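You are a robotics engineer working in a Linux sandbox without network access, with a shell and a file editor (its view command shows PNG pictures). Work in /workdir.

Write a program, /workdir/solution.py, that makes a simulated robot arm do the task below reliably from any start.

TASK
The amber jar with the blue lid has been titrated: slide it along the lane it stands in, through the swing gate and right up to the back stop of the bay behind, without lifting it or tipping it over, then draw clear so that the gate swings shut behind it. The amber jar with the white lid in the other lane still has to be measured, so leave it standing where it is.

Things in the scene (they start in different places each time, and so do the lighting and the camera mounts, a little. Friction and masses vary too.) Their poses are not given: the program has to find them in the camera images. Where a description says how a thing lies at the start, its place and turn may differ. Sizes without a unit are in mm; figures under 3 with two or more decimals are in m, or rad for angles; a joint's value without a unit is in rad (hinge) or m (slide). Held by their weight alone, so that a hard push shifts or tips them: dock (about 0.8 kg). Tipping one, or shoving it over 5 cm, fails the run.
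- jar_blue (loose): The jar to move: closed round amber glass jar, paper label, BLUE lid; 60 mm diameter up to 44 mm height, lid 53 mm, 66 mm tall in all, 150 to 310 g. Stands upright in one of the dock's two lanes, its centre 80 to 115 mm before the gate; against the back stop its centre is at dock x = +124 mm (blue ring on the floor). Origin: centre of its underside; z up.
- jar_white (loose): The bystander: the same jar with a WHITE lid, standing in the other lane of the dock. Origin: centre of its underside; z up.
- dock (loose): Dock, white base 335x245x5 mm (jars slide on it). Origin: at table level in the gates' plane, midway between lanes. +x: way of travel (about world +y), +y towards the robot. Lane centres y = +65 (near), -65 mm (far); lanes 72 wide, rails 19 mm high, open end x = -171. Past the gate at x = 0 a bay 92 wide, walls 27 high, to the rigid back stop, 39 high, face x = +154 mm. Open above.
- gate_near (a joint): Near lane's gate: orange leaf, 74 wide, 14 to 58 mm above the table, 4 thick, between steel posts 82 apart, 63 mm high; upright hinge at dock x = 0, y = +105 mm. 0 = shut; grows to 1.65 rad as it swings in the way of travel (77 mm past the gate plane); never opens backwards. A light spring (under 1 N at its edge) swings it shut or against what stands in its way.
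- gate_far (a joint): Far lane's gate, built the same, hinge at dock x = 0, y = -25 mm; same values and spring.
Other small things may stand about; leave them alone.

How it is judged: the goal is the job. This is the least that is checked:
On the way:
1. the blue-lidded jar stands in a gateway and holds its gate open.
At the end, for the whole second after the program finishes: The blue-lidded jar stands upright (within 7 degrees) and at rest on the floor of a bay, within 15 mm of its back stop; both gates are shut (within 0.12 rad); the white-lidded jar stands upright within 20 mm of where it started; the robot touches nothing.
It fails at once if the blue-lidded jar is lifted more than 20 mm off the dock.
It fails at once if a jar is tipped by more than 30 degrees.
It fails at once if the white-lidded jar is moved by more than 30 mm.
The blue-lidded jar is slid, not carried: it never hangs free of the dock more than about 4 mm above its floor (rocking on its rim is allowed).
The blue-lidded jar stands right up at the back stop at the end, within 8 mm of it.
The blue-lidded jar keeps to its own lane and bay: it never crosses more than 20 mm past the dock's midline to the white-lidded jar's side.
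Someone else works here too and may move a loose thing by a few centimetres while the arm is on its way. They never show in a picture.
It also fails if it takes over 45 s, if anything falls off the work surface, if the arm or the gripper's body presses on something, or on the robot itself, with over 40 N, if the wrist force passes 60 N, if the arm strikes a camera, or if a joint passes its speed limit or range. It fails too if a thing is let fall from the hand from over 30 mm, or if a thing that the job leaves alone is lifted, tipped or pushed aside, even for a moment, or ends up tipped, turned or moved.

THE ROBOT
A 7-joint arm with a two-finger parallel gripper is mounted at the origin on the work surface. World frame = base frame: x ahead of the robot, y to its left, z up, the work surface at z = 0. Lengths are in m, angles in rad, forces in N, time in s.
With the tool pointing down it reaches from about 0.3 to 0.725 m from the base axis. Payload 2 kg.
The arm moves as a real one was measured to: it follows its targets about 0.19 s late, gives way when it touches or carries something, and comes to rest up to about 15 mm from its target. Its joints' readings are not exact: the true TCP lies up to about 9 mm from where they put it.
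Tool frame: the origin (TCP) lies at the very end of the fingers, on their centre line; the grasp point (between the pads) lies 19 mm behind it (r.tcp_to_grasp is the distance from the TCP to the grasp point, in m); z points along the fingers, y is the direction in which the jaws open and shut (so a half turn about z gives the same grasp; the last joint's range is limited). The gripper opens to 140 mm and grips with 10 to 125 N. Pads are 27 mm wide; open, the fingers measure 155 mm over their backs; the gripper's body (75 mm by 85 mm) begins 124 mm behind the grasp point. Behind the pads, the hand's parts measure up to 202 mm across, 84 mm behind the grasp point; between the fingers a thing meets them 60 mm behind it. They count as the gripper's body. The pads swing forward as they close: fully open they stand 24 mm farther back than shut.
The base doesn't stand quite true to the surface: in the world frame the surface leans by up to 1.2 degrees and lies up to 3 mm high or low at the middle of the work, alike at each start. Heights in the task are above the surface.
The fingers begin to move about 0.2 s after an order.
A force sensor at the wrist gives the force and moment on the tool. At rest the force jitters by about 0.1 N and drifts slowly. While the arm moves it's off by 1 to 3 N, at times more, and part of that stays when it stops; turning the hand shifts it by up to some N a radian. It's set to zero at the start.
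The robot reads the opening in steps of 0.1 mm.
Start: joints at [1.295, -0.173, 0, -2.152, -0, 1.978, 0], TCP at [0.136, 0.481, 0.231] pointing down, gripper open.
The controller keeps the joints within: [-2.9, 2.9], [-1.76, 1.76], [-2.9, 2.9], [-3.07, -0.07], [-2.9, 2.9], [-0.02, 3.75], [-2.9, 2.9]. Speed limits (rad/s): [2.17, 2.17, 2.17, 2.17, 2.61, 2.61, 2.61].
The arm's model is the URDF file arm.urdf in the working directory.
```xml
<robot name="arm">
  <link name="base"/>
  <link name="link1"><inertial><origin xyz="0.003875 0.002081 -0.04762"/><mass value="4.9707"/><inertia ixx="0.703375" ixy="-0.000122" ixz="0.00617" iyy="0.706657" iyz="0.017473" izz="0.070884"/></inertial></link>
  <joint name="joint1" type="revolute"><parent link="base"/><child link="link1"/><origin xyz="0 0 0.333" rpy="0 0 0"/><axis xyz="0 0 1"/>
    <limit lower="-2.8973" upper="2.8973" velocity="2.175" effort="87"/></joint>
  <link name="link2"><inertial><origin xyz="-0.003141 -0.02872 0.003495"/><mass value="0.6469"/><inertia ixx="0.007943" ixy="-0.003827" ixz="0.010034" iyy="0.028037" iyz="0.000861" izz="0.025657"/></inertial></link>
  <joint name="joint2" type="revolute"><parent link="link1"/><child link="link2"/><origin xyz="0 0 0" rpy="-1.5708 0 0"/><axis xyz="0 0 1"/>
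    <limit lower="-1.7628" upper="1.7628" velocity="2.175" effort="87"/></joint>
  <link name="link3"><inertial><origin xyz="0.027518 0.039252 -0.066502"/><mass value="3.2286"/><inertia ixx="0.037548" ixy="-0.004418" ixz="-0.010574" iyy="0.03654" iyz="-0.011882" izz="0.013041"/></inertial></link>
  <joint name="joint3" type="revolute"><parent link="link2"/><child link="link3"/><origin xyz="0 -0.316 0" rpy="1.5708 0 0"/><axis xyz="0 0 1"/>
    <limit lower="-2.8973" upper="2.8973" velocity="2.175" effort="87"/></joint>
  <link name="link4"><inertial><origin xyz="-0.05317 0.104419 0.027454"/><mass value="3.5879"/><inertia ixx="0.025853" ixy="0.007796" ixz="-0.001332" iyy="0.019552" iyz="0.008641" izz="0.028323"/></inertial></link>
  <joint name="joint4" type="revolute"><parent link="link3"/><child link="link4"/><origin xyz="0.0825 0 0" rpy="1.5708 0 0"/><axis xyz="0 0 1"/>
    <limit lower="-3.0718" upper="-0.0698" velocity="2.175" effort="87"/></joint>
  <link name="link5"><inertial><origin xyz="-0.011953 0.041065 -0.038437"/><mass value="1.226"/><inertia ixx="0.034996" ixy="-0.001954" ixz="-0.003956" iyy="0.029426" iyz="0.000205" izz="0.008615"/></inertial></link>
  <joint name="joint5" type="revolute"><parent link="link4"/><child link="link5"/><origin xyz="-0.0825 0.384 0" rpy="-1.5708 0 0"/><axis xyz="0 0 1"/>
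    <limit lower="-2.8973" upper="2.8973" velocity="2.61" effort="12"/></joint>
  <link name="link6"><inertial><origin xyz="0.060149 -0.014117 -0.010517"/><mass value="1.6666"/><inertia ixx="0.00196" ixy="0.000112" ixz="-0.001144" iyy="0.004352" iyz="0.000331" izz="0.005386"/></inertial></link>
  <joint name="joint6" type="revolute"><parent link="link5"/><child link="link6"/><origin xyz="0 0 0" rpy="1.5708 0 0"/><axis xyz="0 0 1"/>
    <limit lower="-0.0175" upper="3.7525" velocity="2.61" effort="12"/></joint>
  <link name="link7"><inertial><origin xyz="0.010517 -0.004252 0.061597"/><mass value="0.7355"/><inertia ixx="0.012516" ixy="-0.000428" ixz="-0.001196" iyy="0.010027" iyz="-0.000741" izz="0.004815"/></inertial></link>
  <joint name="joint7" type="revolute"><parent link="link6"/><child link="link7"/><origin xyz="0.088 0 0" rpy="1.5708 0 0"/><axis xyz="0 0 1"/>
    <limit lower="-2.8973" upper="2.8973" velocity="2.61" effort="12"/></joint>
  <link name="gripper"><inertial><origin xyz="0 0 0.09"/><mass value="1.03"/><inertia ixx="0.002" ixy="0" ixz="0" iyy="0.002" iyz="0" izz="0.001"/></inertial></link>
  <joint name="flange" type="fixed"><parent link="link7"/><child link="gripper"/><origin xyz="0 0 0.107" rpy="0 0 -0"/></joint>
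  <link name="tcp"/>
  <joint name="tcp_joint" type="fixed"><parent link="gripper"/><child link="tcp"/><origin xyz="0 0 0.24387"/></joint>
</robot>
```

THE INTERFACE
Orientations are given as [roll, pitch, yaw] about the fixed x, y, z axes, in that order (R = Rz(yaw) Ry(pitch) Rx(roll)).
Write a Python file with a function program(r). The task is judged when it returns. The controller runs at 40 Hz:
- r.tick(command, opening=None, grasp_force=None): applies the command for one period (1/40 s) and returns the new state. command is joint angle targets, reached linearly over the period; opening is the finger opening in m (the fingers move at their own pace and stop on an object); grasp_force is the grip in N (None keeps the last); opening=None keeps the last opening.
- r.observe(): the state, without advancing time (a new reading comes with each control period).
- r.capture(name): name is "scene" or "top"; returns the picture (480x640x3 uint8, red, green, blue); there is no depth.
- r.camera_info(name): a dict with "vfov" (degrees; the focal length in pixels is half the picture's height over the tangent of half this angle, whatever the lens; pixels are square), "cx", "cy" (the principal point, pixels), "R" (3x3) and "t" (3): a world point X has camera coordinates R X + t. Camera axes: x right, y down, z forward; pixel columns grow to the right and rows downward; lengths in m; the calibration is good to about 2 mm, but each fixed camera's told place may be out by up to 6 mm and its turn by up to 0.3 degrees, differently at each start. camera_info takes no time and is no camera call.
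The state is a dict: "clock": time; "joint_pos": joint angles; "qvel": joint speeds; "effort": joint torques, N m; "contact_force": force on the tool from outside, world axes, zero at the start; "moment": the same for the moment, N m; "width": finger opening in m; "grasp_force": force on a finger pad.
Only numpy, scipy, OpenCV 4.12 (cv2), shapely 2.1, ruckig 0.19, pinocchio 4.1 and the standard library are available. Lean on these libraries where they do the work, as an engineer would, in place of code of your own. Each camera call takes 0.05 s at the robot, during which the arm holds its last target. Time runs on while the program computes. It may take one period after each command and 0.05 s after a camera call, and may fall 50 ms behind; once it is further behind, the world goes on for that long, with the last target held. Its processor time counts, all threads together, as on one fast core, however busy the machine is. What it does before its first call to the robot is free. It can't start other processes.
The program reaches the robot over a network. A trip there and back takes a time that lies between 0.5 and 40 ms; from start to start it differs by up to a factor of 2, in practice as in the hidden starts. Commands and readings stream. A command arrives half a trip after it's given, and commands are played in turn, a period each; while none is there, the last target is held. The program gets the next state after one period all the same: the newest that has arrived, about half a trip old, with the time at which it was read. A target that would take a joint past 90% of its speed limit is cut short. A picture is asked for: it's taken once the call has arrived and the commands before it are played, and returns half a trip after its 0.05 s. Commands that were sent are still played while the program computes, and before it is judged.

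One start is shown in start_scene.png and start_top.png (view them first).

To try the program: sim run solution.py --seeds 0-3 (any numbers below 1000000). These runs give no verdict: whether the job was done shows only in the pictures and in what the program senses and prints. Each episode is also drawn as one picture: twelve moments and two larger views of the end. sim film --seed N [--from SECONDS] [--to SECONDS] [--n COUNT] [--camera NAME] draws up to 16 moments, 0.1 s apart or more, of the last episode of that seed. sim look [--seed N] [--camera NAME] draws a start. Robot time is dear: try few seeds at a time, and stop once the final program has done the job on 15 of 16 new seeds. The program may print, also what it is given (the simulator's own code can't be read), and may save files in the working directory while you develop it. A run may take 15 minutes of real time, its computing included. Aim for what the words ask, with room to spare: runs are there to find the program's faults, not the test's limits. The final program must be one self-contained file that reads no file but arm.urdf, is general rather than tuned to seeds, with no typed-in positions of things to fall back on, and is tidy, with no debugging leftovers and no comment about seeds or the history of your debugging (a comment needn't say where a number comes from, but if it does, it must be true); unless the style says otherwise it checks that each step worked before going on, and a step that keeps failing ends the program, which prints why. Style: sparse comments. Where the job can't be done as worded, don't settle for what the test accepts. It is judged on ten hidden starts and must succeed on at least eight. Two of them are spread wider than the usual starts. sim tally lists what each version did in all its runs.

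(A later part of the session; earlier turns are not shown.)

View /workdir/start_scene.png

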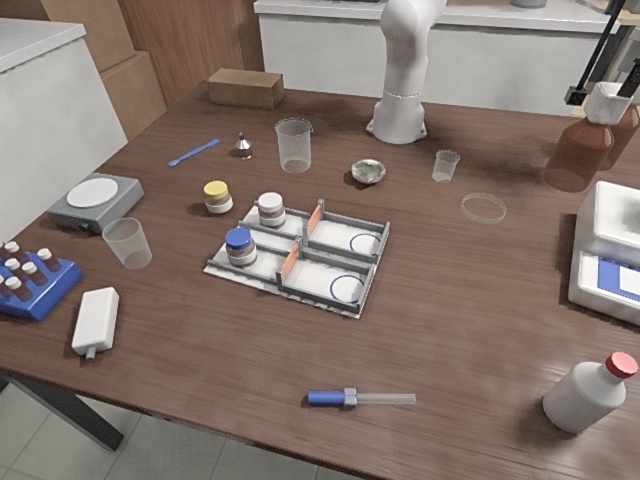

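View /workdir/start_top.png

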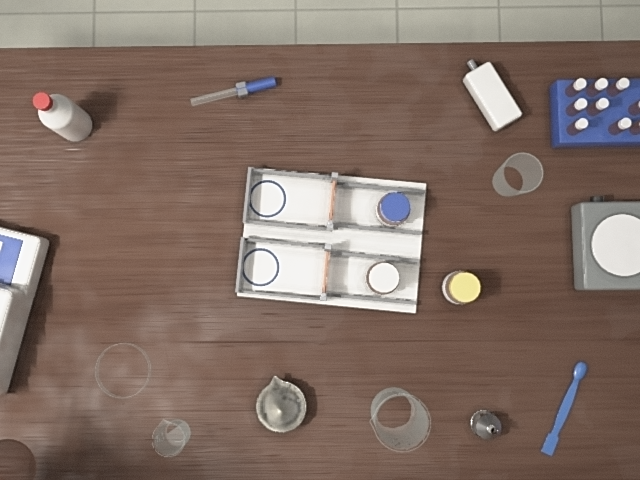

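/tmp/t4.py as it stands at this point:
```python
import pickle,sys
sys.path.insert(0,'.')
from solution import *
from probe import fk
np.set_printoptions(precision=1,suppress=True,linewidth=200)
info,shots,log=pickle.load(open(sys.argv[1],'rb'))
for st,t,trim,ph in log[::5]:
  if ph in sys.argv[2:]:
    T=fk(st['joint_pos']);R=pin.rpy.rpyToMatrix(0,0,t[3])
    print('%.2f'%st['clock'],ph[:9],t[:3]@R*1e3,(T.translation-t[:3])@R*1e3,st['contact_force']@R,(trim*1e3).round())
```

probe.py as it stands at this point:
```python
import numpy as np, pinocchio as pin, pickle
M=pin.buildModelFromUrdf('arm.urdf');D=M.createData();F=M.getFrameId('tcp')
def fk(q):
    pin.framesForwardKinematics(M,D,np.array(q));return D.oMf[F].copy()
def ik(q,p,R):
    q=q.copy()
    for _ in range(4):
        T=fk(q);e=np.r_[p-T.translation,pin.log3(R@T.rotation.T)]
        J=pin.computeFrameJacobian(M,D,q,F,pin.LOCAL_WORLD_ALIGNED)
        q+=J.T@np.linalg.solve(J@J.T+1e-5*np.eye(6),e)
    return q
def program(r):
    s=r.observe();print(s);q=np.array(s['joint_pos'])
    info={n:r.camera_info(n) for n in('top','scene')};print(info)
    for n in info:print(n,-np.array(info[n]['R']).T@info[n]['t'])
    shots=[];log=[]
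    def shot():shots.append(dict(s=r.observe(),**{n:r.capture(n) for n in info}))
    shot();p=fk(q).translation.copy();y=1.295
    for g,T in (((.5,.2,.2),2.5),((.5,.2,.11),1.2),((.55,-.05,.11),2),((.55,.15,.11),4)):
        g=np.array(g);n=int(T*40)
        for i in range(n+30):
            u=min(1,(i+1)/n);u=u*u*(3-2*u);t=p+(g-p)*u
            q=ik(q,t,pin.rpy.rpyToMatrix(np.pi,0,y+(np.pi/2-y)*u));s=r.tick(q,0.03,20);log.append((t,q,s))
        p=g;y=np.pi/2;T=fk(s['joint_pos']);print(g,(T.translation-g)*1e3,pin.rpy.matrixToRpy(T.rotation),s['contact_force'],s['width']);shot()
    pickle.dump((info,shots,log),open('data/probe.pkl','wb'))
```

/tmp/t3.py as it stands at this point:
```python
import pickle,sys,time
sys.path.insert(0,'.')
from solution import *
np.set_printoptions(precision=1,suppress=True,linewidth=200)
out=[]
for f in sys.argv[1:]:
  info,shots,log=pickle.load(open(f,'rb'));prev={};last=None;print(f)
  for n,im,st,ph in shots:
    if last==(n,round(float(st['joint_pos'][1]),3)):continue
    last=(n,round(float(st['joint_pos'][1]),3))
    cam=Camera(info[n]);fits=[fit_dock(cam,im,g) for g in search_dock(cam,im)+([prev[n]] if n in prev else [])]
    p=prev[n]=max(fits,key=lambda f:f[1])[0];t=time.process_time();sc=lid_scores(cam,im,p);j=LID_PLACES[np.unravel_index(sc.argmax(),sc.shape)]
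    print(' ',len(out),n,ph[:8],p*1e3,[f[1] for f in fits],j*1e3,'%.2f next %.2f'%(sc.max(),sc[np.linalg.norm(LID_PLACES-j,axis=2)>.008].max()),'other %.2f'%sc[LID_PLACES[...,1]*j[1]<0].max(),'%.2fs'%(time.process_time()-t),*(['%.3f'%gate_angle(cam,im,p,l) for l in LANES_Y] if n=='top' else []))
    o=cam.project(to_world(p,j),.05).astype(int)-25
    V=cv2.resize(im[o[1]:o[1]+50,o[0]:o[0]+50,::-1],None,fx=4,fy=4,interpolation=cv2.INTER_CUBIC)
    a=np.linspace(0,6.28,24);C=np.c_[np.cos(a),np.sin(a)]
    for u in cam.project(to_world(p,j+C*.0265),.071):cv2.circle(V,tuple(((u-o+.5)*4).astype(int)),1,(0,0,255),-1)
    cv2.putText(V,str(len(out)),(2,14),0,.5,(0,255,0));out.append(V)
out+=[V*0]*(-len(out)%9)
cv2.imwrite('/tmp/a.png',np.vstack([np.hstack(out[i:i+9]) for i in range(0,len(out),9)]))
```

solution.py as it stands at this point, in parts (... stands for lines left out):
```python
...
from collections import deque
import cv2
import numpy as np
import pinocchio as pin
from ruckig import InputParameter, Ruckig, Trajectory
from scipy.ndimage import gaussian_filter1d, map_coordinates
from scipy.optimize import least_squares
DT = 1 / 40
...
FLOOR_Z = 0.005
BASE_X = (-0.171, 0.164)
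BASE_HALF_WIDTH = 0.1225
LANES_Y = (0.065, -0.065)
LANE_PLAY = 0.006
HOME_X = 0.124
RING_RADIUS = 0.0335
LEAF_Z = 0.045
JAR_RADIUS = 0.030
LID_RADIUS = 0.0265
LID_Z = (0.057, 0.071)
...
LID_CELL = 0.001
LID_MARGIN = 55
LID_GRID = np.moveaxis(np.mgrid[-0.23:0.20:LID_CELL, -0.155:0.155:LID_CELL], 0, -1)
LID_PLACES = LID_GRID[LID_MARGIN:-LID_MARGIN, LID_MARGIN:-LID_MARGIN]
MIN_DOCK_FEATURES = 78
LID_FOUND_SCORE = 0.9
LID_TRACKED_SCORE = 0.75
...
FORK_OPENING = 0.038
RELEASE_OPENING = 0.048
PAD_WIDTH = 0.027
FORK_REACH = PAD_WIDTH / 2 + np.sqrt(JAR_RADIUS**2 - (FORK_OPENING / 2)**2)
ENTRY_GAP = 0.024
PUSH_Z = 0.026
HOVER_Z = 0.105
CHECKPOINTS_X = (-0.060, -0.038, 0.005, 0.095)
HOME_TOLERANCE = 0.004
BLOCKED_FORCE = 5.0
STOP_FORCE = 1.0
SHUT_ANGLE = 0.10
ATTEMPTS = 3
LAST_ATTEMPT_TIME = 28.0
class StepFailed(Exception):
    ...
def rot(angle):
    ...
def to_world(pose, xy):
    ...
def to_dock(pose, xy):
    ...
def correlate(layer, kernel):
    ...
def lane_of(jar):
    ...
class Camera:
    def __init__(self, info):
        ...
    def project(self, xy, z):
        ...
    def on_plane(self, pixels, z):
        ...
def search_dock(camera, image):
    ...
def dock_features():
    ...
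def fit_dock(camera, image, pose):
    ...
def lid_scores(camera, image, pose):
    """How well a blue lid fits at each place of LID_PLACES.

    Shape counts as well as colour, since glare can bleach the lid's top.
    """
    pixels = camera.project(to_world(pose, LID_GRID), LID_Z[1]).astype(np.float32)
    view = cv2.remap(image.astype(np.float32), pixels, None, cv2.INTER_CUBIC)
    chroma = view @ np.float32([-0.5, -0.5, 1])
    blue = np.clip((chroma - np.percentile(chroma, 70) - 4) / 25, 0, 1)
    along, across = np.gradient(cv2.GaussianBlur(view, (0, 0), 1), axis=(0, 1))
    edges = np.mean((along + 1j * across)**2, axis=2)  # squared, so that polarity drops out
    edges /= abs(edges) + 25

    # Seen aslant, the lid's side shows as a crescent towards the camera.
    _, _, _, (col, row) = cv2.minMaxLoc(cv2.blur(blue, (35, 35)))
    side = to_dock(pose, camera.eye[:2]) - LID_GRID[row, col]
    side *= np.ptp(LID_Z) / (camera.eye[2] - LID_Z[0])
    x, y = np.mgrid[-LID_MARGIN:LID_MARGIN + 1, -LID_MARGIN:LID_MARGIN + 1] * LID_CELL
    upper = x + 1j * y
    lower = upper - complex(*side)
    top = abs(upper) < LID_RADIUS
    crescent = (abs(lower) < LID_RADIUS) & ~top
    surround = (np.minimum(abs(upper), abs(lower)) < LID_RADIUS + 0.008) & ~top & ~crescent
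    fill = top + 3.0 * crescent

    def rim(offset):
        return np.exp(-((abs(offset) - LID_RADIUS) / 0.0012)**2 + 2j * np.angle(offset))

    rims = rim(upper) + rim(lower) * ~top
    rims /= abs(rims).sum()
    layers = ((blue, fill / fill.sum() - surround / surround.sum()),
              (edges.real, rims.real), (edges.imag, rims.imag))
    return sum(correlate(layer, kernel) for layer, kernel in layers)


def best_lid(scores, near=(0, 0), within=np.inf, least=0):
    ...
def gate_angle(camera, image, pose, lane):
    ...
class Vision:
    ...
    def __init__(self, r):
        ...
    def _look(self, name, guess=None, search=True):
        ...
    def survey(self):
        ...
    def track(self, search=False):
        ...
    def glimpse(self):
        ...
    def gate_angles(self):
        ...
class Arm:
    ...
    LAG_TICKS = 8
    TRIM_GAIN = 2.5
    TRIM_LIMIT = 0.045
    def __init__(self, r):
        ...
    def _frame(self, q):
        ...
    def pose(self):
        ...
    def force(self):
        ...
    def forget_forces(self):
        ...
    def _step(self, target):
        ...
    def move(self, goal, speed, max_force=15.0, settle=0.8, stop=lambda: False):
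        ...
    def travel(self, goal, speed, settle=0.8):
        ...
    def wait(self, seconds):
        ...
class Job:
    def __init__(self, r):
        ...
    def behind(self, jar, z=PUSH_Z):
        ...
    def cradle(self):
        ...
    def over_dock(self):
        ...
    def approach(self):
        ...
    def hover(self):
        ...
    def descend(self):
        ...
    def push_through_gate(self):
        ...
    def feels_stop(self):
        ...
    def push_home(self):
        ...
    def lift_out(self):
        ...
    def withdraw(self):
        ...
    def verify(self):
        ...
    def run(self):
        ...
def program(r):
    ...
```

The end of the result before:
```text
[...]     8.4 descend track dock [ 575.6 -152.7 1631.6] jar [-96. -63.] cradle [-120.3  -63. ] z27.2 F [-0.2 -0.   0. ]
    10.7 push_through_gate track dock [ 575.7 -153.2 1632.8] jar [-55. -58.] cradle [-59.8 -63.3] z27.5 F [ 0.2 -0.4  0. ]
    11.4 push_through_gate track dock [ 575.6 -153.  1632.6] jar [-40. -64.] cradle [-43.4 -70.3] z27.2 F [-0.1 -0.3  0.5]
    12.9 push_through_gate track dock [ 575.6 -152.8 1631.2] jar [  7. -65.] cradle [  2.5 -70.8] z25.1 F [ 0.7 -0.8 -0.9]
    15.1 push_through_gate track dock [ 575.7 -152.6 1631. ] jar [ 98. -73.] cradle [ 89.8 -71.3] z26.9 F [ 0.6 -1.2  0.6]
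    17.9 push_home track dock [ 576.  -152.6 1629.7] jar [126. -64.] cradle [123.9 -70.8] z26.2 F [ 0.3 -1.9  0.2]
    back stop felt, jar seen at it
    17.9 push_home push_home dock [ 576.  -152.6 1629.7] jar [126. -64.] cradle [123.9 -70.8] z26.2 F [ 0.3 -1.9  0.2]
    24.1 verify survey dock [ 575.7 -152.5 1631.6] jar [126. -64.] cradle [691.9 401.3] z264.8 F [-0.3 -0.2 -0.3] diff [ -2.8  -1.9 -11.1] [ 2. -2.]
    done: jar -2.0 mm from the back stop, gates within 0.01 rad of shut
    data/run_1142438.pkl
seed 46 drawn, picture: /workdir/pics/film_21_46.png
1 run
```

```bash
cd /workdir; python3 /tmp/t4.py data/run_1144089.pkl push_through_gate | head -48; cat > /tmp/t5.py <<'E'
import pickle,sys
sys.path.insert(0,'.')
from solution import *
from probe import fk
out=[]
for a in sys.argv[1:]:
  f,ks=a.split(':');info,shots,log=pickle.load(open(f'data/run_{f}.pkl','rb'))
  for k in ks.split(','):
    n,im,st,ph=shots[int(k)];cam=Camera(info[n]);p=max((fit_dock(cam,im,g) for g in search_dock(cam,im)),key=lambda f:f[1])[0];j=best_lid(lid_scores(cam,im,p))
    o=cam.project(to_world(p,j),.04).astype(int)-[45,42]
    V=cv2.resize(im[o[1]:o[1]+80,o[0]:o[0]+80,::-1],None,fx=6,fy=6,interpolation=cv2.INTER_CUBIC)
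    a=np.linspace(0,6.28,30);C=np.c_[np.cos(a),np.sin(a)];Y=np.linspace(-.11,.11,60)
    for Q,z,col in[(dock_features()[0],.005,(0,0,255)),(j+C*.0265,.071,(0,255,255)),(j+C*.03,.005,(0,255,0)),(np.c_[Y*0+.154,Y],.039,(255,0,255))]:
        for u in cam.project(to_world(p,Q),z):cv2.circle(V,tuple(((u-o+.5)*6).astype(int)),1,col,-1)
    out.append(V)
out+=[V*0]*(-len(out)%4)
cv2.imwrite('/tmp/a.png',np.vstack([np.hstack(out[i:i+4]) for i in range(0,len(out),4)]))
E
python3 /tmp/t5.py 1144089:3,4,5,6 1139974:5,6,-1 1125108:-1
```

View /tmp/a.png

```text
8.17 push_thro [ -31.5 -627.4   26. ] [-1.2 -0.3 -1. ] [-0.  -0.2  0.1] [ 15.  -0. -17.  -5.  -0.  24.  -8.]
8.29 push_thro [ -26.1 -627.9   26. ] [-6.5 -0.1 -0.9] [ 0.1 -0.3 -0. ] [ 17.  -1. -18.  -6.  -0.  24.  -7.]
8.42 push_thro [ -19.8 -628.5   26. ] [-10.5   0.3  -0.9] [-0.4  0.5 -0.1] [ 18.  -3. -19.  -7.  -0.  24.  -7.]
8.54 push_thro [ -13.6 -629.1   26. ] [-11.3   0.6  -0.9] [-0.3  0.6 -0.3] [ 19.  -3. -20.  -8.  -0.  24.  -4.]
8.67 push_thro [  -7.4 -629.7   26. ] [-10.3   1.   -0.9] [-1.6 -1.1  0.4] [ 21.  -4. -21.  -8.  -0.  24.   0.]
8.79 push_thro [  -1.1 -630.3   26. ] [-9.9  1.2 -0.9] [-0.2 -0.3  0.5] [ 22.  -4. -22.  -7.  -0.  23.   5.]
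8.92 push_thro [   5.1 -630.9   26. ] [-10.    1.5  -0.8] [-0.2 -0.3  0.4] [ 22.  -4. -22.  -6.  -0.  22.   8.]
9.04 push_thro [   8.8 -631.2   26. ] [-7.7  1.7 -0.8] [-0.8 -0.   1. ] [ 22.  -4. -22.  -5.  -0.  20.  10.]
9.17 push_thro [   8.9 -631.2   26. ] [-2.5  1.7 -0.7] [-0.2  0.   1. ] [ 22.  -3. -21.  -2.  -0.  18.  12.]
9.29 push_thro [   8.9 -631.2   26. ] [ 0.1  1.6 -0.6] [-0.2 -0.5 -0.3] [ 22.  -1. -21.   1.  -0.  16.  13.]
9.42 push_thro [   8.9 -631.2   26. ] [ 0.1  1.5 -0.5] [ 0.   0.  -0.1] [ 21.   0. -21.   4.  -0.  14.  13.]
9.61 push_thro [   9.7 -631.4   26. ] [-0.9  0.7  0.1] [-0.3 -0.4 -0. ] [ 20.   2. -20.   7.  -0.  11.  12.]
9.73 push_thro [  15.1 -632.2   26. ] [-6.2  1.1  0.5] [-0.4 -0.3 -0. ] [ 20.   3. -20.   9.  -0.   9.  12.]
9.86 push_thro [  21.2 -633.3   26. ] [-10.6   1.4   1.1] [-1.5 -0.2 -0.4] [ 19.   4. -19.  11.  -0.   7.  12.]
9.98 push_thro [  27.3 -634.3   26. ] [-12.5   1.5   1.2] [-1.9 -0.8 -0.5] [ 19.   7. -18.  14.  -0.   4.  12.]
10.11 push_thro [  33.5 -635.3   26. ] [-12.5   1.    1.1] [-1.4 -0.1 -0.9] [ 20.   9. -18.  17.  -0.   1.  12.]
10.23 push_thro [  39.6 -636.3   26. ] [-11.7  -0.3   1.1] [-0.5 -0.9 -0.3] [ 21.  11. -17.  20.  -0.  -3.  13.]
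10.36 push_thro [  42.8 -636.8   26. ] [-8.  -2.4  1.2] [-1.2 -1.2 -0.8] [ 21.  12. -17.  23.  -0.  -8.  13.]
10.48 push_thro [  42.9 -636.8   26. ] [-2.4 -4.4  1.2] [-1.1 -0.6  0.5] [ 21.  13. -16.  24.  -0. -13.  13.]
10.61 push_thro [  42.9 -636.8   26. ] [ 0.3 -5.1  1.2] [-1.4 -1.   0.7] [ 21.  14. -15.  25.  -0. -19.  13.]
10.73 push_thro [  42.9 -636.8   26. ] [ 0.3 -5.1  1.2] [-1.2 -1.5  0.6] [ 20.  14. -15.  26.  -0. -24.  13.]
10.86 push_thro [  42.9 -636.8   26. ] [ 0.3 -5.   1.2] [-1.  -1.8  0.7] [ 19.  14. -14.  26.  -0. -28.  13.]
10.98 push_thro [  42.9 -636.8   26. ] [ 0.3 -4.7  1.2] [-1.  -2.2  0.8] [ 19.  13. -14.  25.  -0. -32.  13.]
11.11 push_thro [  42.9 -636.8   26. ] [ 0.2 -4.3  1.2] [-1.3 -2.2  1. ] [ 18.  12. -13.  24.  -0. -34.  13.]
11.30 push_thro [  42.9 -636.8   26. ] [ 0.  -3.5  1.2] [-1.3 -2.1  1.6] [ 17.  12. -12.  22.  -0. -36.  13.]
11.43 push_thro [  45.5 -636.8   26. ] [-2.6 -3.2  1.2] [-1.3 -2.3  1.9] [ 17.  11. -12.  20.  -0. -37.  12.]
11.55 push_thro [  51.6 -636.8   26. ] [-8.7 -2.9  1.1] [-1.9 -2.4  2. ] [ 16.  10. -11.  18.  -0. -37.  12.]
11.68 push_thro [  57.8 -636.8   26. ] [-13.3  -2.5   1.2] [-2.6 -3.1  1.9] [ 16.  10. -10.  17.  -0. -38.  12.]
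11.80 push_thro [  64.  -636.8   26. ] [-14.7  -1.7   1.2] [-2.3 -2.6  2.7] [ 17.   9. -10.  15.  -0. -37.  13.]
11.93 push_thro [  70.2 -636.9   26. ] [-13.2  -1.1   1.3] [-3.  -2.5  3.6] [ 18.  10.  -9.  15.  -0. -37.  14.]
12.05 push_thro [  76.4 -636.9   26. ] [-10.7   0.2   1.2] [-1.9 -1.8  2.1] [ 19.  10.  -8.  14.  -0. -37.  14.]
12.18 push_thro [  82.6 -636.9   26. ] [-8.1  4.  -0.2] [-0.6 -0.6  1.2] [ 18.  11.  -8.  15.  -0. -35.  14.]
12.30 push_thro [  88.8 -636.9   26. ] [-7.9  4.7 -1.5] [-2.2 -1.9  0.5] [ 16.  12.  -7.  16.  -0. -33.  14.]
12.43 push_thro [  95.  -636.9   26. ] [-11.2   4.9  -1.7] [-3.5 -0.7  1.3] [ 14.  12.  -6.  18.  -0. -31.  15.]
12.55 push_thro [ 101.2 -636.9   26. ] [-15.    5.2  -1.7] [-4.2 -0.8  1.2] [ 14.  13.  -5.  20.  -0. -29.  16.]
12.68 push_thro [ 107.4 -636.9   26. ] [-16.4   5.3  -1.7] [-3.6 -0.3  1.4] [ 16.  15.  -5.  23.  -0. -27.  19.]
12.80 push_thro [ 113.6 -636.9   26. ] [-15.2   5.1  -1.5] [-4.2 -0.1  0.8] [ 18.  16.  -4.  26.  -0. -26.  22.]
12.93 push_thro [ 119.8 -636.9   26. ] [-12.6   4.4  -1.4] [-3.9  0.3  1.5] [ 19.  18.  -3.  29.  -0. -24.  24.]
13.05 push_thro [ 126.  -636.9   26. ] [-10.1   3.5  -1.2] [-3.2  0.4  1.5] [ 18.  19.  -3.  32.  -0. -23.  25.]
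13.18 push_thro [ 132.2 -636.9   26. ] [-8.8  2.7 -1. ] [-2.9 -0.2  0.5] [ 17.  19.  -2.  33.  -0. -22.  24.]
13.30 push_thro [ 136.9 -637.    26. ] [-7.4  1.9 -0.9] [-2.9  0.4  1.3] [ 15.  20.  -1.  34.  -0. -22.  24.]
13.43 push_thro [ 137.3 -637.    26. ] [-2.7  1.1 -0.8] [-2.4  0.1  0.8] [ 14.  20.  -1.  35.  -0. -22.  23.]
20.37 push_thro [  59.7 -663.    26. ] [-1.5  0.3 -0.5] [-0.  -0.4  0.3] [  1.  -2.  -6.  -7.   0.  25. -17.]
20.49 push_thro [  65.5 -661.9   26. ] [-7.3 -1.  -0.5] [ 0.1 -0.3  0.2] [  2.  -2.  -7.  -7.   0.  24. -17.]
20.62 push_thro [  71.7 -660.7   26. ] [-12.7  -2.1  -0.5] [-0.4 -0.5  0.3] [  4.  -2.  -8.  -6.   0.  24. -17.]
20.74 push_thro [  77.8 -659.5   26. ] [-14.8  -2.9  -0.5] [-0.7  0.  -0. ] [  6.  -2.  -9.  -6.   0.  23. -14.]
20.87 push_thro [  83.9 -658.4   26. ] [-13.8  -3.4  -0.5] [-0.5 -0.1 -0.1] [ 9. -3. -9. -7.  0. 23. -8.]
20.99 push_thro [  90.1 -657.2   26. ] [-11.8  -3.9  -0.4] [-0.6 -0.7 -0.2] [ 12.  -4. -10.  -8.   0.  23.  -1.]
```

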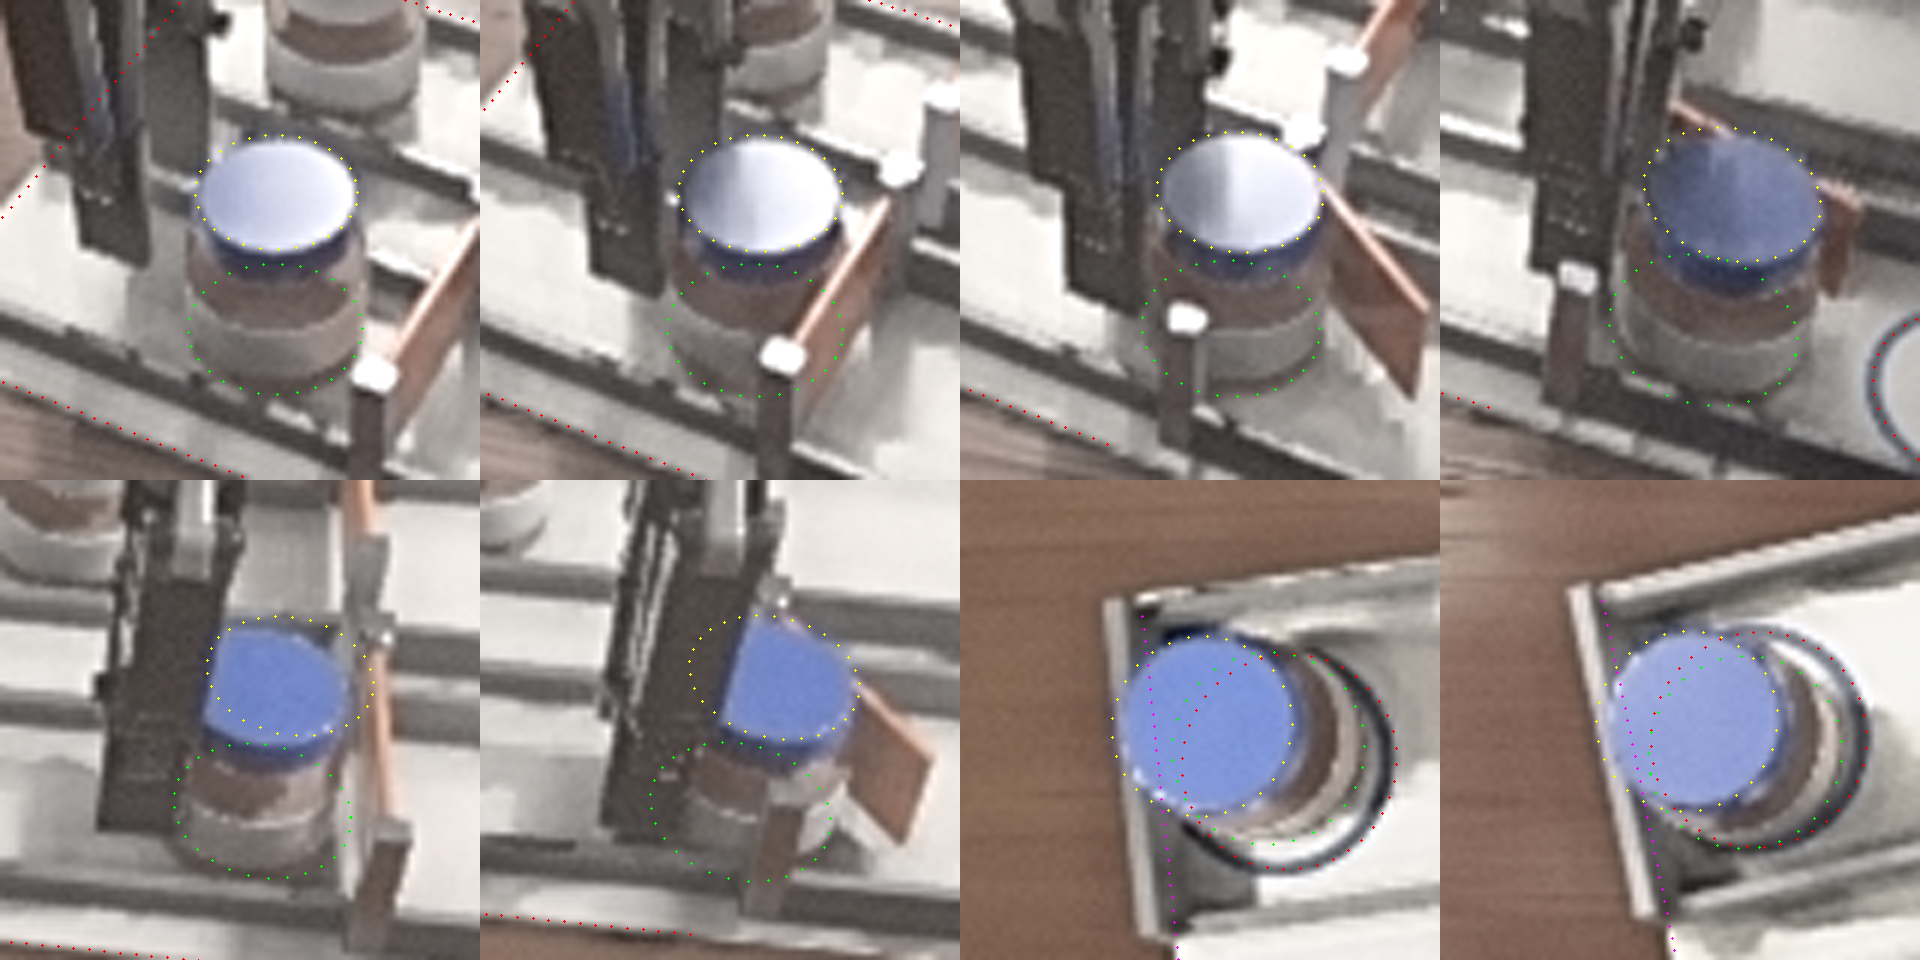

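```bash
cd /workdir; python3 - <<'E'
s=open('solution.py').read()
def rp(a,b):
    global s
    assert a in s,a
    s=s.replace(a,b)
def between(a,b,new):
    global s
    i=s.index(a);j=s.index(b,i);s=s[:i]+new+s[j:]
rp("    blue = np.clip((chroma - np.percentile(chroma, 70) - 4) / 25, 0, 1)\n","""    chroma = np.maximum(chroma - np.percentile(chroma, 70) - 3, 0)
    _, bluest, _, (col, row) = cv2.minMaxLoc(cv2.blur(chroma, (21, 21)))
    blue = np.minimum(chroma / max(0.8 * bluest, 15), 1)
""")
rp("    _, _, _, (col, row) = cv2.minMaxLoc(cv2.blur(blue, (35, 35)))\n","")
between("    crescent = (","\n    def rim",'''    outside = np.minimum(abs(upper), abs(lower)) - LID_RADIUS
    surround = (outside > 0) & (outside < 0.007)
    fill = (outside < 0) * np.where(outside > -0.007, 6.0, 1.0)
''')
open('solution.py','w').write(s)
E
sed -i 's/\[f\[1\] for f in fits\]/max(f[1] for f in fits)/' /tmp/t3.py;  python3 /tmp/t3.py data/run_* old/run_1122834.pkl old/run_1108846.pkl| cut -c1-100
cat > /tmp/id.py <<'E'
import pickle,sys,glob
sys.path.insert(0,'.')
from probe import *
from scipy.optimize import least_squares
np.set_printoptions(precision=2,suppress=True,linewidth=200)
E=[];H=[];Js=[];V=[]
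for f in glob.glob('data/run_*')+glob.glob('old/run_*'):
    info,shots,log=pickle.load(open(f,'rb'))
    qm=np.array([l[0]['joint_pos'] for l in log]);t=np.array([l[0]['clock'] for l in log]);q=qm[0].copy();cmd=[]
    for st,tg,trim,ph in log:
        R=pin.rpy.rpyToMatrix(np.pi,0,tg[3])
        for _ in range(4):
            T=fk(q);e=np.r_[tg[:3]-T.translation,pin.log3(R@T.rotation.T)]
            J=pin.computeFrameJacobian(M,D,q,F,pin.LOCAL_WORLD_ALIGNED);J[:,2]=0
            q=q+J.T@np.linalg.solve(J@J.T+1e-4*np.eye(6),e)
        cmd.append(q+trim)
    cmd=np.array(cmd);h=np.zeros(7)
    for i in range(1,len(log)-3):
        h=np.clip(h+(qm[i]-qm[i-1])/.001,-1,1)
        if i>14 and log[i][3] in('hover','descend','push_through_gate','push_home','lift_out') and t[i+3]-t[i-12]<.4:
            v=(qm[i+2]-qm[i-2])/.1
            if abs(v).max()<.25:
                E.append(cmd[i-11:i-3].mean(0)-qm[i]);H.append(h);V.append(v);Js.append(pin.computeFrameJacobian(M,D,qm[i],F,pin.LOCAL_WORLD_ALIGNED))
E,H,Js,V=map(np.array,(E,H,Js,V));print(len(E),E.std(0)*1e3)
c=(E*H).sum(0)/(H*H).sum(0);print('diag',c*1e3,(E-c*H).std(0)*1e3)
def cart(e):return np.einsum('nij,nj->ni',Js[:,:3],e).std(0)*1e3
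print('cart raw',cart(E),'diag',cart(E-c*H))
A=np.linalg.lstsq(H,E,rcond=None)[0];print(A.T*1e3,(E-H@A).std(0)*1e3,cart(E-H@A))
def pred(p):
    K=30*np.eye(7)+np.einsum('nki,k,nkj->nij',Js,np.repeat(p[7:9],3),Js)
    return np.linalg.solve(K,(H*p[:7])[...,None])[...,0]
p=least_squares(lambda p:np.r_[(pred(p)-E).ravel(),3*np.einsum('nij,nj->ni',Js[:,:3],pred(p)-E).ravel()],[1]*7+[600,15],x_scale='jac').x;print(p,(pred(p)-E).std(0)*1e3,cart(pred(p)-E))
E
python3 /tmp/id.py
```

View /tmp/a.png

```text
data/run_1125108.pkl
  0 top run [ 591.1   46.3 1806.1] 180 [-89. -66.] 1.17 next 0.88 other 0.77 0.03s 0.009 0.001
  1 scene run [ 587.7   44.1 1821.2] 138 [-92. -63.] 1.13 next 0.75 other 0.75 0.02s
  2 scene hover [ 587.7   44.4 1819.7] 126 [-92. -63.] 1.11 next 0.71 other 0.68 0.02s
  3 scene descend [ 587.7   44.5 1819.7] 122 [-92. -63.] 1.10 next 0.70 other 0.61 0.03s
  4 scene push_thr [ 587.8   44.1 1821.1] 136 [-57. -59.] 0.85 next 0.67 other 0.46 0.02s
  5 scene push_thr [ 587.7   44.2 1821.1] 135 [-44. -61.] 0.83 next 0.75 other 0.48 0.03s
  6 scene push_thr [ 587.8   44.1 1820.8] 136 [ -2. -63.] 0.70 next 0.64 other 0.64 0.02s
  7 scene push_thr [ 587.7   43.  1822.9] 102 [ 90. -62.] 0.58 next 0.47 other 0.47 0.03s
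  8 scene push_hom [ 589.3   43.2 1809.4] 96 [129. -58.] 0.64 next 0.52 other 0.52 0.03s
  9 top verify [ 591.    46.3 1806.8] 167 [129. -62.] 1.21 next 0.79 other 0.77 0.03s 0.008 0.002
  10 scene verify [ 587.8   44.1 1820.5] 125 [127. -61.] 1.07 next 0.65 other 0.56 0.03s
  11 top verify [ 591.1   46.3 1806.4] 168 [129. -62.] 1.21 next 0.81 other 0.80 0.03s 0.004 0.008
data/run_1139974.pkl
  12 top run [ 540.5   89.8 1673.5] 176 [-74. -65.] 1.28 next 0.92 other 0.78 0.02s 0.005 0.003
  13 scene run [ 544.4   90.4 1674.8] 133 [-72. -65.] 1.04 next 0.78 other 0.78 0.02s
  14 scene hover [ 544.6   90.2 1674.1] 132 [-72. -64.] 1.03 next 0.73 other 0.44 0.02s
  15 scene descend [ 544.6   90.2 1674.1] 132 [-72. -64.] 1.03 next 0.75 other 0.48 0.02s
  16 scene push_thr [ 544.4   90.4 1675.6] 133 [-54. -61.] 0.93 next 0.75 other 0.38 0.02s
  17 scene push_thr [ 544.5   90.3 1674.3] 131 [-36. -61.] 0.85 next 0.82 other 0.54 0.02s
  18 scene push_thr [ 544.5   90.5 1676.1] 136 [-99.  63.] 0.70 next 0.65 other 0.65 0.02s
  19 scene push_thr [ 545.5   89.7 1667.1] 95 [ 96. -65.] 0.65 next 0.63 other 0.63 0.02s
  20 scene push_hom [ 545.5   89.7 1668. ] 98 [127. -67.] 0.66 next 0.60 other 0.60 0.02s
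  21 top verify [ 540.7   87.4 1673.3] 167 [130. -70.] 1.33 next 0.81 other 0.81 0.02s 0.011 0.001
  22 scene verify [ 544.8   90.  1670.8] 120 [127. -68.] 1.13 next 0.71 other 0.62 0.02s
  23 top verify [ 540.7   87.4 1673.1] 167 [130. -70.] 1.33 next 0.81 other 0.81 0.02s 0.004 0.003
data/run_1142438.pkl
  24 top run [ 574.8 -153.7 1630.1] 180 [-95. -62.] 1.30 next 0.80 other 0.70 0.02s 0.003 0.010
  25 scene run [ 577.4 -151.9 1642.4] 129 [-96. -62.] 0.97 next 0.72 other 0.72 0.03s
  26 scene hover [ 577.5 -152.  1642.3] 127 [-96. -62.] 0.89 next 0.70 other 0.70 0.02s
  27 scene descend [ 577.5 -151.9 1642.7] 118 [-97. -61.] 0.92 next 0.69 other 0.67 0.02s
  28 scene push_thr [ 577.5 -152.3 1643.9] 114 [-56. -57.] 0.85 next 0.69 other 0.69 0.02s
  29 scene push_thr [ 577.5 -151.9 1642.2] 126 [  6. -63.] 0.82 next 0.63 other 0.51 0.02s
  30 scene push_thr [ 577.6 -151.8 1642. ] 109 [ 97. -72.] 1.12 next 0.70 other 0.68 0.02s
  31 scene push_hom [ 577.8 -151.7 1640.7] 98 [124. -62.] 1.23 next 0.85 other 0.67 0.02s
  32 top verify [ 574.9 -153.4 1630.5] 170 [126. -64.] 1.23 next 0.87 other 0.68 0.02s 0.005 0.008
  33 scene verify [ 577.7 -151.6 1641.5] 110 [124. -63.] 1.14 next 0.76 other 0.63 0.02s
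  34 top verify [ 574.8 -153.5 1630.4] 169 [126. -64.] 1.24 next 0.87 other 0.69 0.03s 0.005 0.010
data/run_1144089.pkl
  35 top run [ 571.2  -37.9 1354.7] 180 [-58. -61.] 1.28 next 0.97 other 0.85 0.02s 0.003 0.002
  36 scene run [ 570.4  -41.  1379.4] 112 [-58. -60.] 1.09 next 0.71 other 0.71 0.02s
  37 scene hover [ 570.5  -40.7 1378.3] 110 [-58. -60.] 1.10 next 0.69 other 0.69 0.02s
  38 scene descend [ 570.5  -40.6 1378.2] 95 [-59. -60.] 1.08 next 0.67 other 0.67 0.03s
  39 scene push_thr [ 570.4  -40.7 1378.5] 103 [-33. -57.] 1.11 next 0.59 other 0.41 0.02s
  40 scene push_thr [ 570.3  -41.  1379.5] 115 [ -4. -60.] 1.08 next 0.61 other 0.44 0.02s
  41 scene push_thr [ 582.5   12.5 1475.1] 110 [ 36. -70.] 0.96 next 0.62 other 0.62 0.02s
  42 scene hover [ 582.7   13.2 1476.6] 110 [ 36. -80.] 1.09 next 0.64 other 0.47 0.02s
  43 scene hover [ 582.7   13.2 1476.7] 111 [ 36. -80.] 1.11 next 0.67 other 0.44 0.02s
  44 scene descend [ 582.7   13.3 1476.8] 110 [ 36. -80.] 1.14 next 0.65 other 0.42 0.02s
  45 scene push_thr [ 582.5   12.8 1479.5] 90 [103. -73.] 1.02 next 0.61 other 0.60 0.02s
  46 scene push_hom [ 583.7   10.4 1463.7] 71 [130. -67.] 1.08 next 0.66 other 0.59 0.02s
  47 scene push_hom [ 583.9   10.4 1462.2] 71 [130. -67.] 1.07 next 0.66 other 0.59 0.02s
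  48 scene push_hom [ 583.7   10.4 1464.3] 69 [130. -67.] 1.05 next 0.67 other 0.59 0.02s
  49 top verify [ 584.4   14.8 1452.1] 165 [126. -72.] 1.14 next 0.81 other 0.81 0.02s 0.019 0.003
  50 scene verify [ 582.7   12.4 1477.8] 94 [127. -72.] 1.12 next 0.75 other 0.59 0.02s
  51 top verify [ 584.4   14.8 1451.9] 165 [126. -72.] 1.13 next 0.81 other 0.81 0.03s 0.017 0.003
old/run_1122834.pkl
  52 top run [ 602.2  102.1 1434.8] 180 [-87. -65.] 1.27 next 0.88 other 0.72 0.02s 0.001 0.001
  53 scene run [ 593.6  106.8 1452.5] 122 [-89. -63.] 1.23 next 0.80 other 0.80 0.02s
  54 scene hover [ 593.6  107.5 1451. ] 104 [-89. -63.] 1.22 next 0.80 other 0.80 0.02s
  55 scene descend [ 593.6  107.8 1450.8] 111 [-89. -63.] 1.23 next 0.80 other 0.80 0.02s
  56 scene push_thr [ 593.6  106.8 1452.6] 121 [-54. -57.] 1.18 next 0.73 other 0.52 0.02s
  57 scene push_thr [ 593.7  106.8 1452.4] 120 [-42. -61.] 1.21 next 0.76 other 0.53 0.02s
  58 scene push_thr [ 593.6  106.8 1452.5] 119 [  4. -65.] 1.10 next 0.69 other 0.62 0.02s
  59 scene push_thr [ 593.7  106.6 1451.2] 101 [ 94. -63.] 0.75 next 0.55 other 0.55 0.02s
  60 top verify [ 602.   100.8 1435.5] 166 [124. -68.] 1.30 next 0.77 other 0.76 0.02s 0.006 0.005
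  61 scene verify [ 593.7  106.6 1451.9] 101 [122. -67.] 1.29 next 0.78 other 0.56 0.02s
  62 top verify [ 602.   100.8 1435.5] 166 [124. -68.] 1.31 next 0.77 other 0.77 0.02s 0.004 0.004
old/run_1108846.pkl
  63 top run [ 649.7   50.8 1508.5] 180 [-81.  66.] 1.16 next 0.87 other 0.87 0.03s 0.003 0.006
  64 scene run [ 646.8   49.8 1526.3] 122 [-81.  68.] 1.15 next 0.62 other 0.58 0.03s
  65 scene hover [ 646.9   49.9 1526.7] 122 [-82.  69.] 1.09 next 0.62 other 0.54 0.03s
  66 scene descend [ 646.9   50.  1526. ] 122 [-82.  69.] 1.09 next 0.63 other 0.57 0.03s
  67 scene hover [ 646.9   49.9 1526.6] 123 [-57.  73.] 1.18 next 0.64 other 0.53 0.03s
  68 scene hover [ 646.8   49.8 1526.7] 123 [-57.  74.] 1.19 next 0.66 other 0.54 0.03s
  69 scene hover [ 646.8   49.8 1526.7] 125 [-57.  74.] 1.19 next 0.65 other 0.54 0.03s
4037 [11.18 16.36 10.16 23.2   0.25 23.98 11.93]
diag [10.63 11.75  7.49 19.65 -7.46 21.35 10.4 ] [ 8.12 10.28  8.51 12.73  0.17 10.08  7.27]
cart raw [4.15 3.25 3.4 ] diag [7.51 5.33 7.04]
[[  5.25   4.85  -4.51  -2.07  -7.9    1.98   4.58]
 [  2.57   9.48   0.65   5.22  72.65  -4.56  -6.27]
 [ -2.01  -3.91   5.43   3.09 -35.15  -1.54  -4.  ]
 [  1.01   9.37   0.07  13.86 -11.62  -5.3   -2.35]
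 [  0.    -0.06   0.02  -0.05  -9.83  -0.02  -0.13]
 [ -0.21   0.36   0.58 -11.36  44.23  13.14  -2.71]
 [  6.09   2.09   0.21  -1.52  -2.86   0.15   5.75]] [6.36 7.78 6.5  8.8  0.16 6.93 5.84] [2.36 2.4  2.83]
[  0.45   0.84   0.29   0.76  -0.34   0.71   0.32 344.48   1.47] [7.35 7.18 7.89 9.2  1.91 7.68 7.22] [2.84 2.75 2.15]
```

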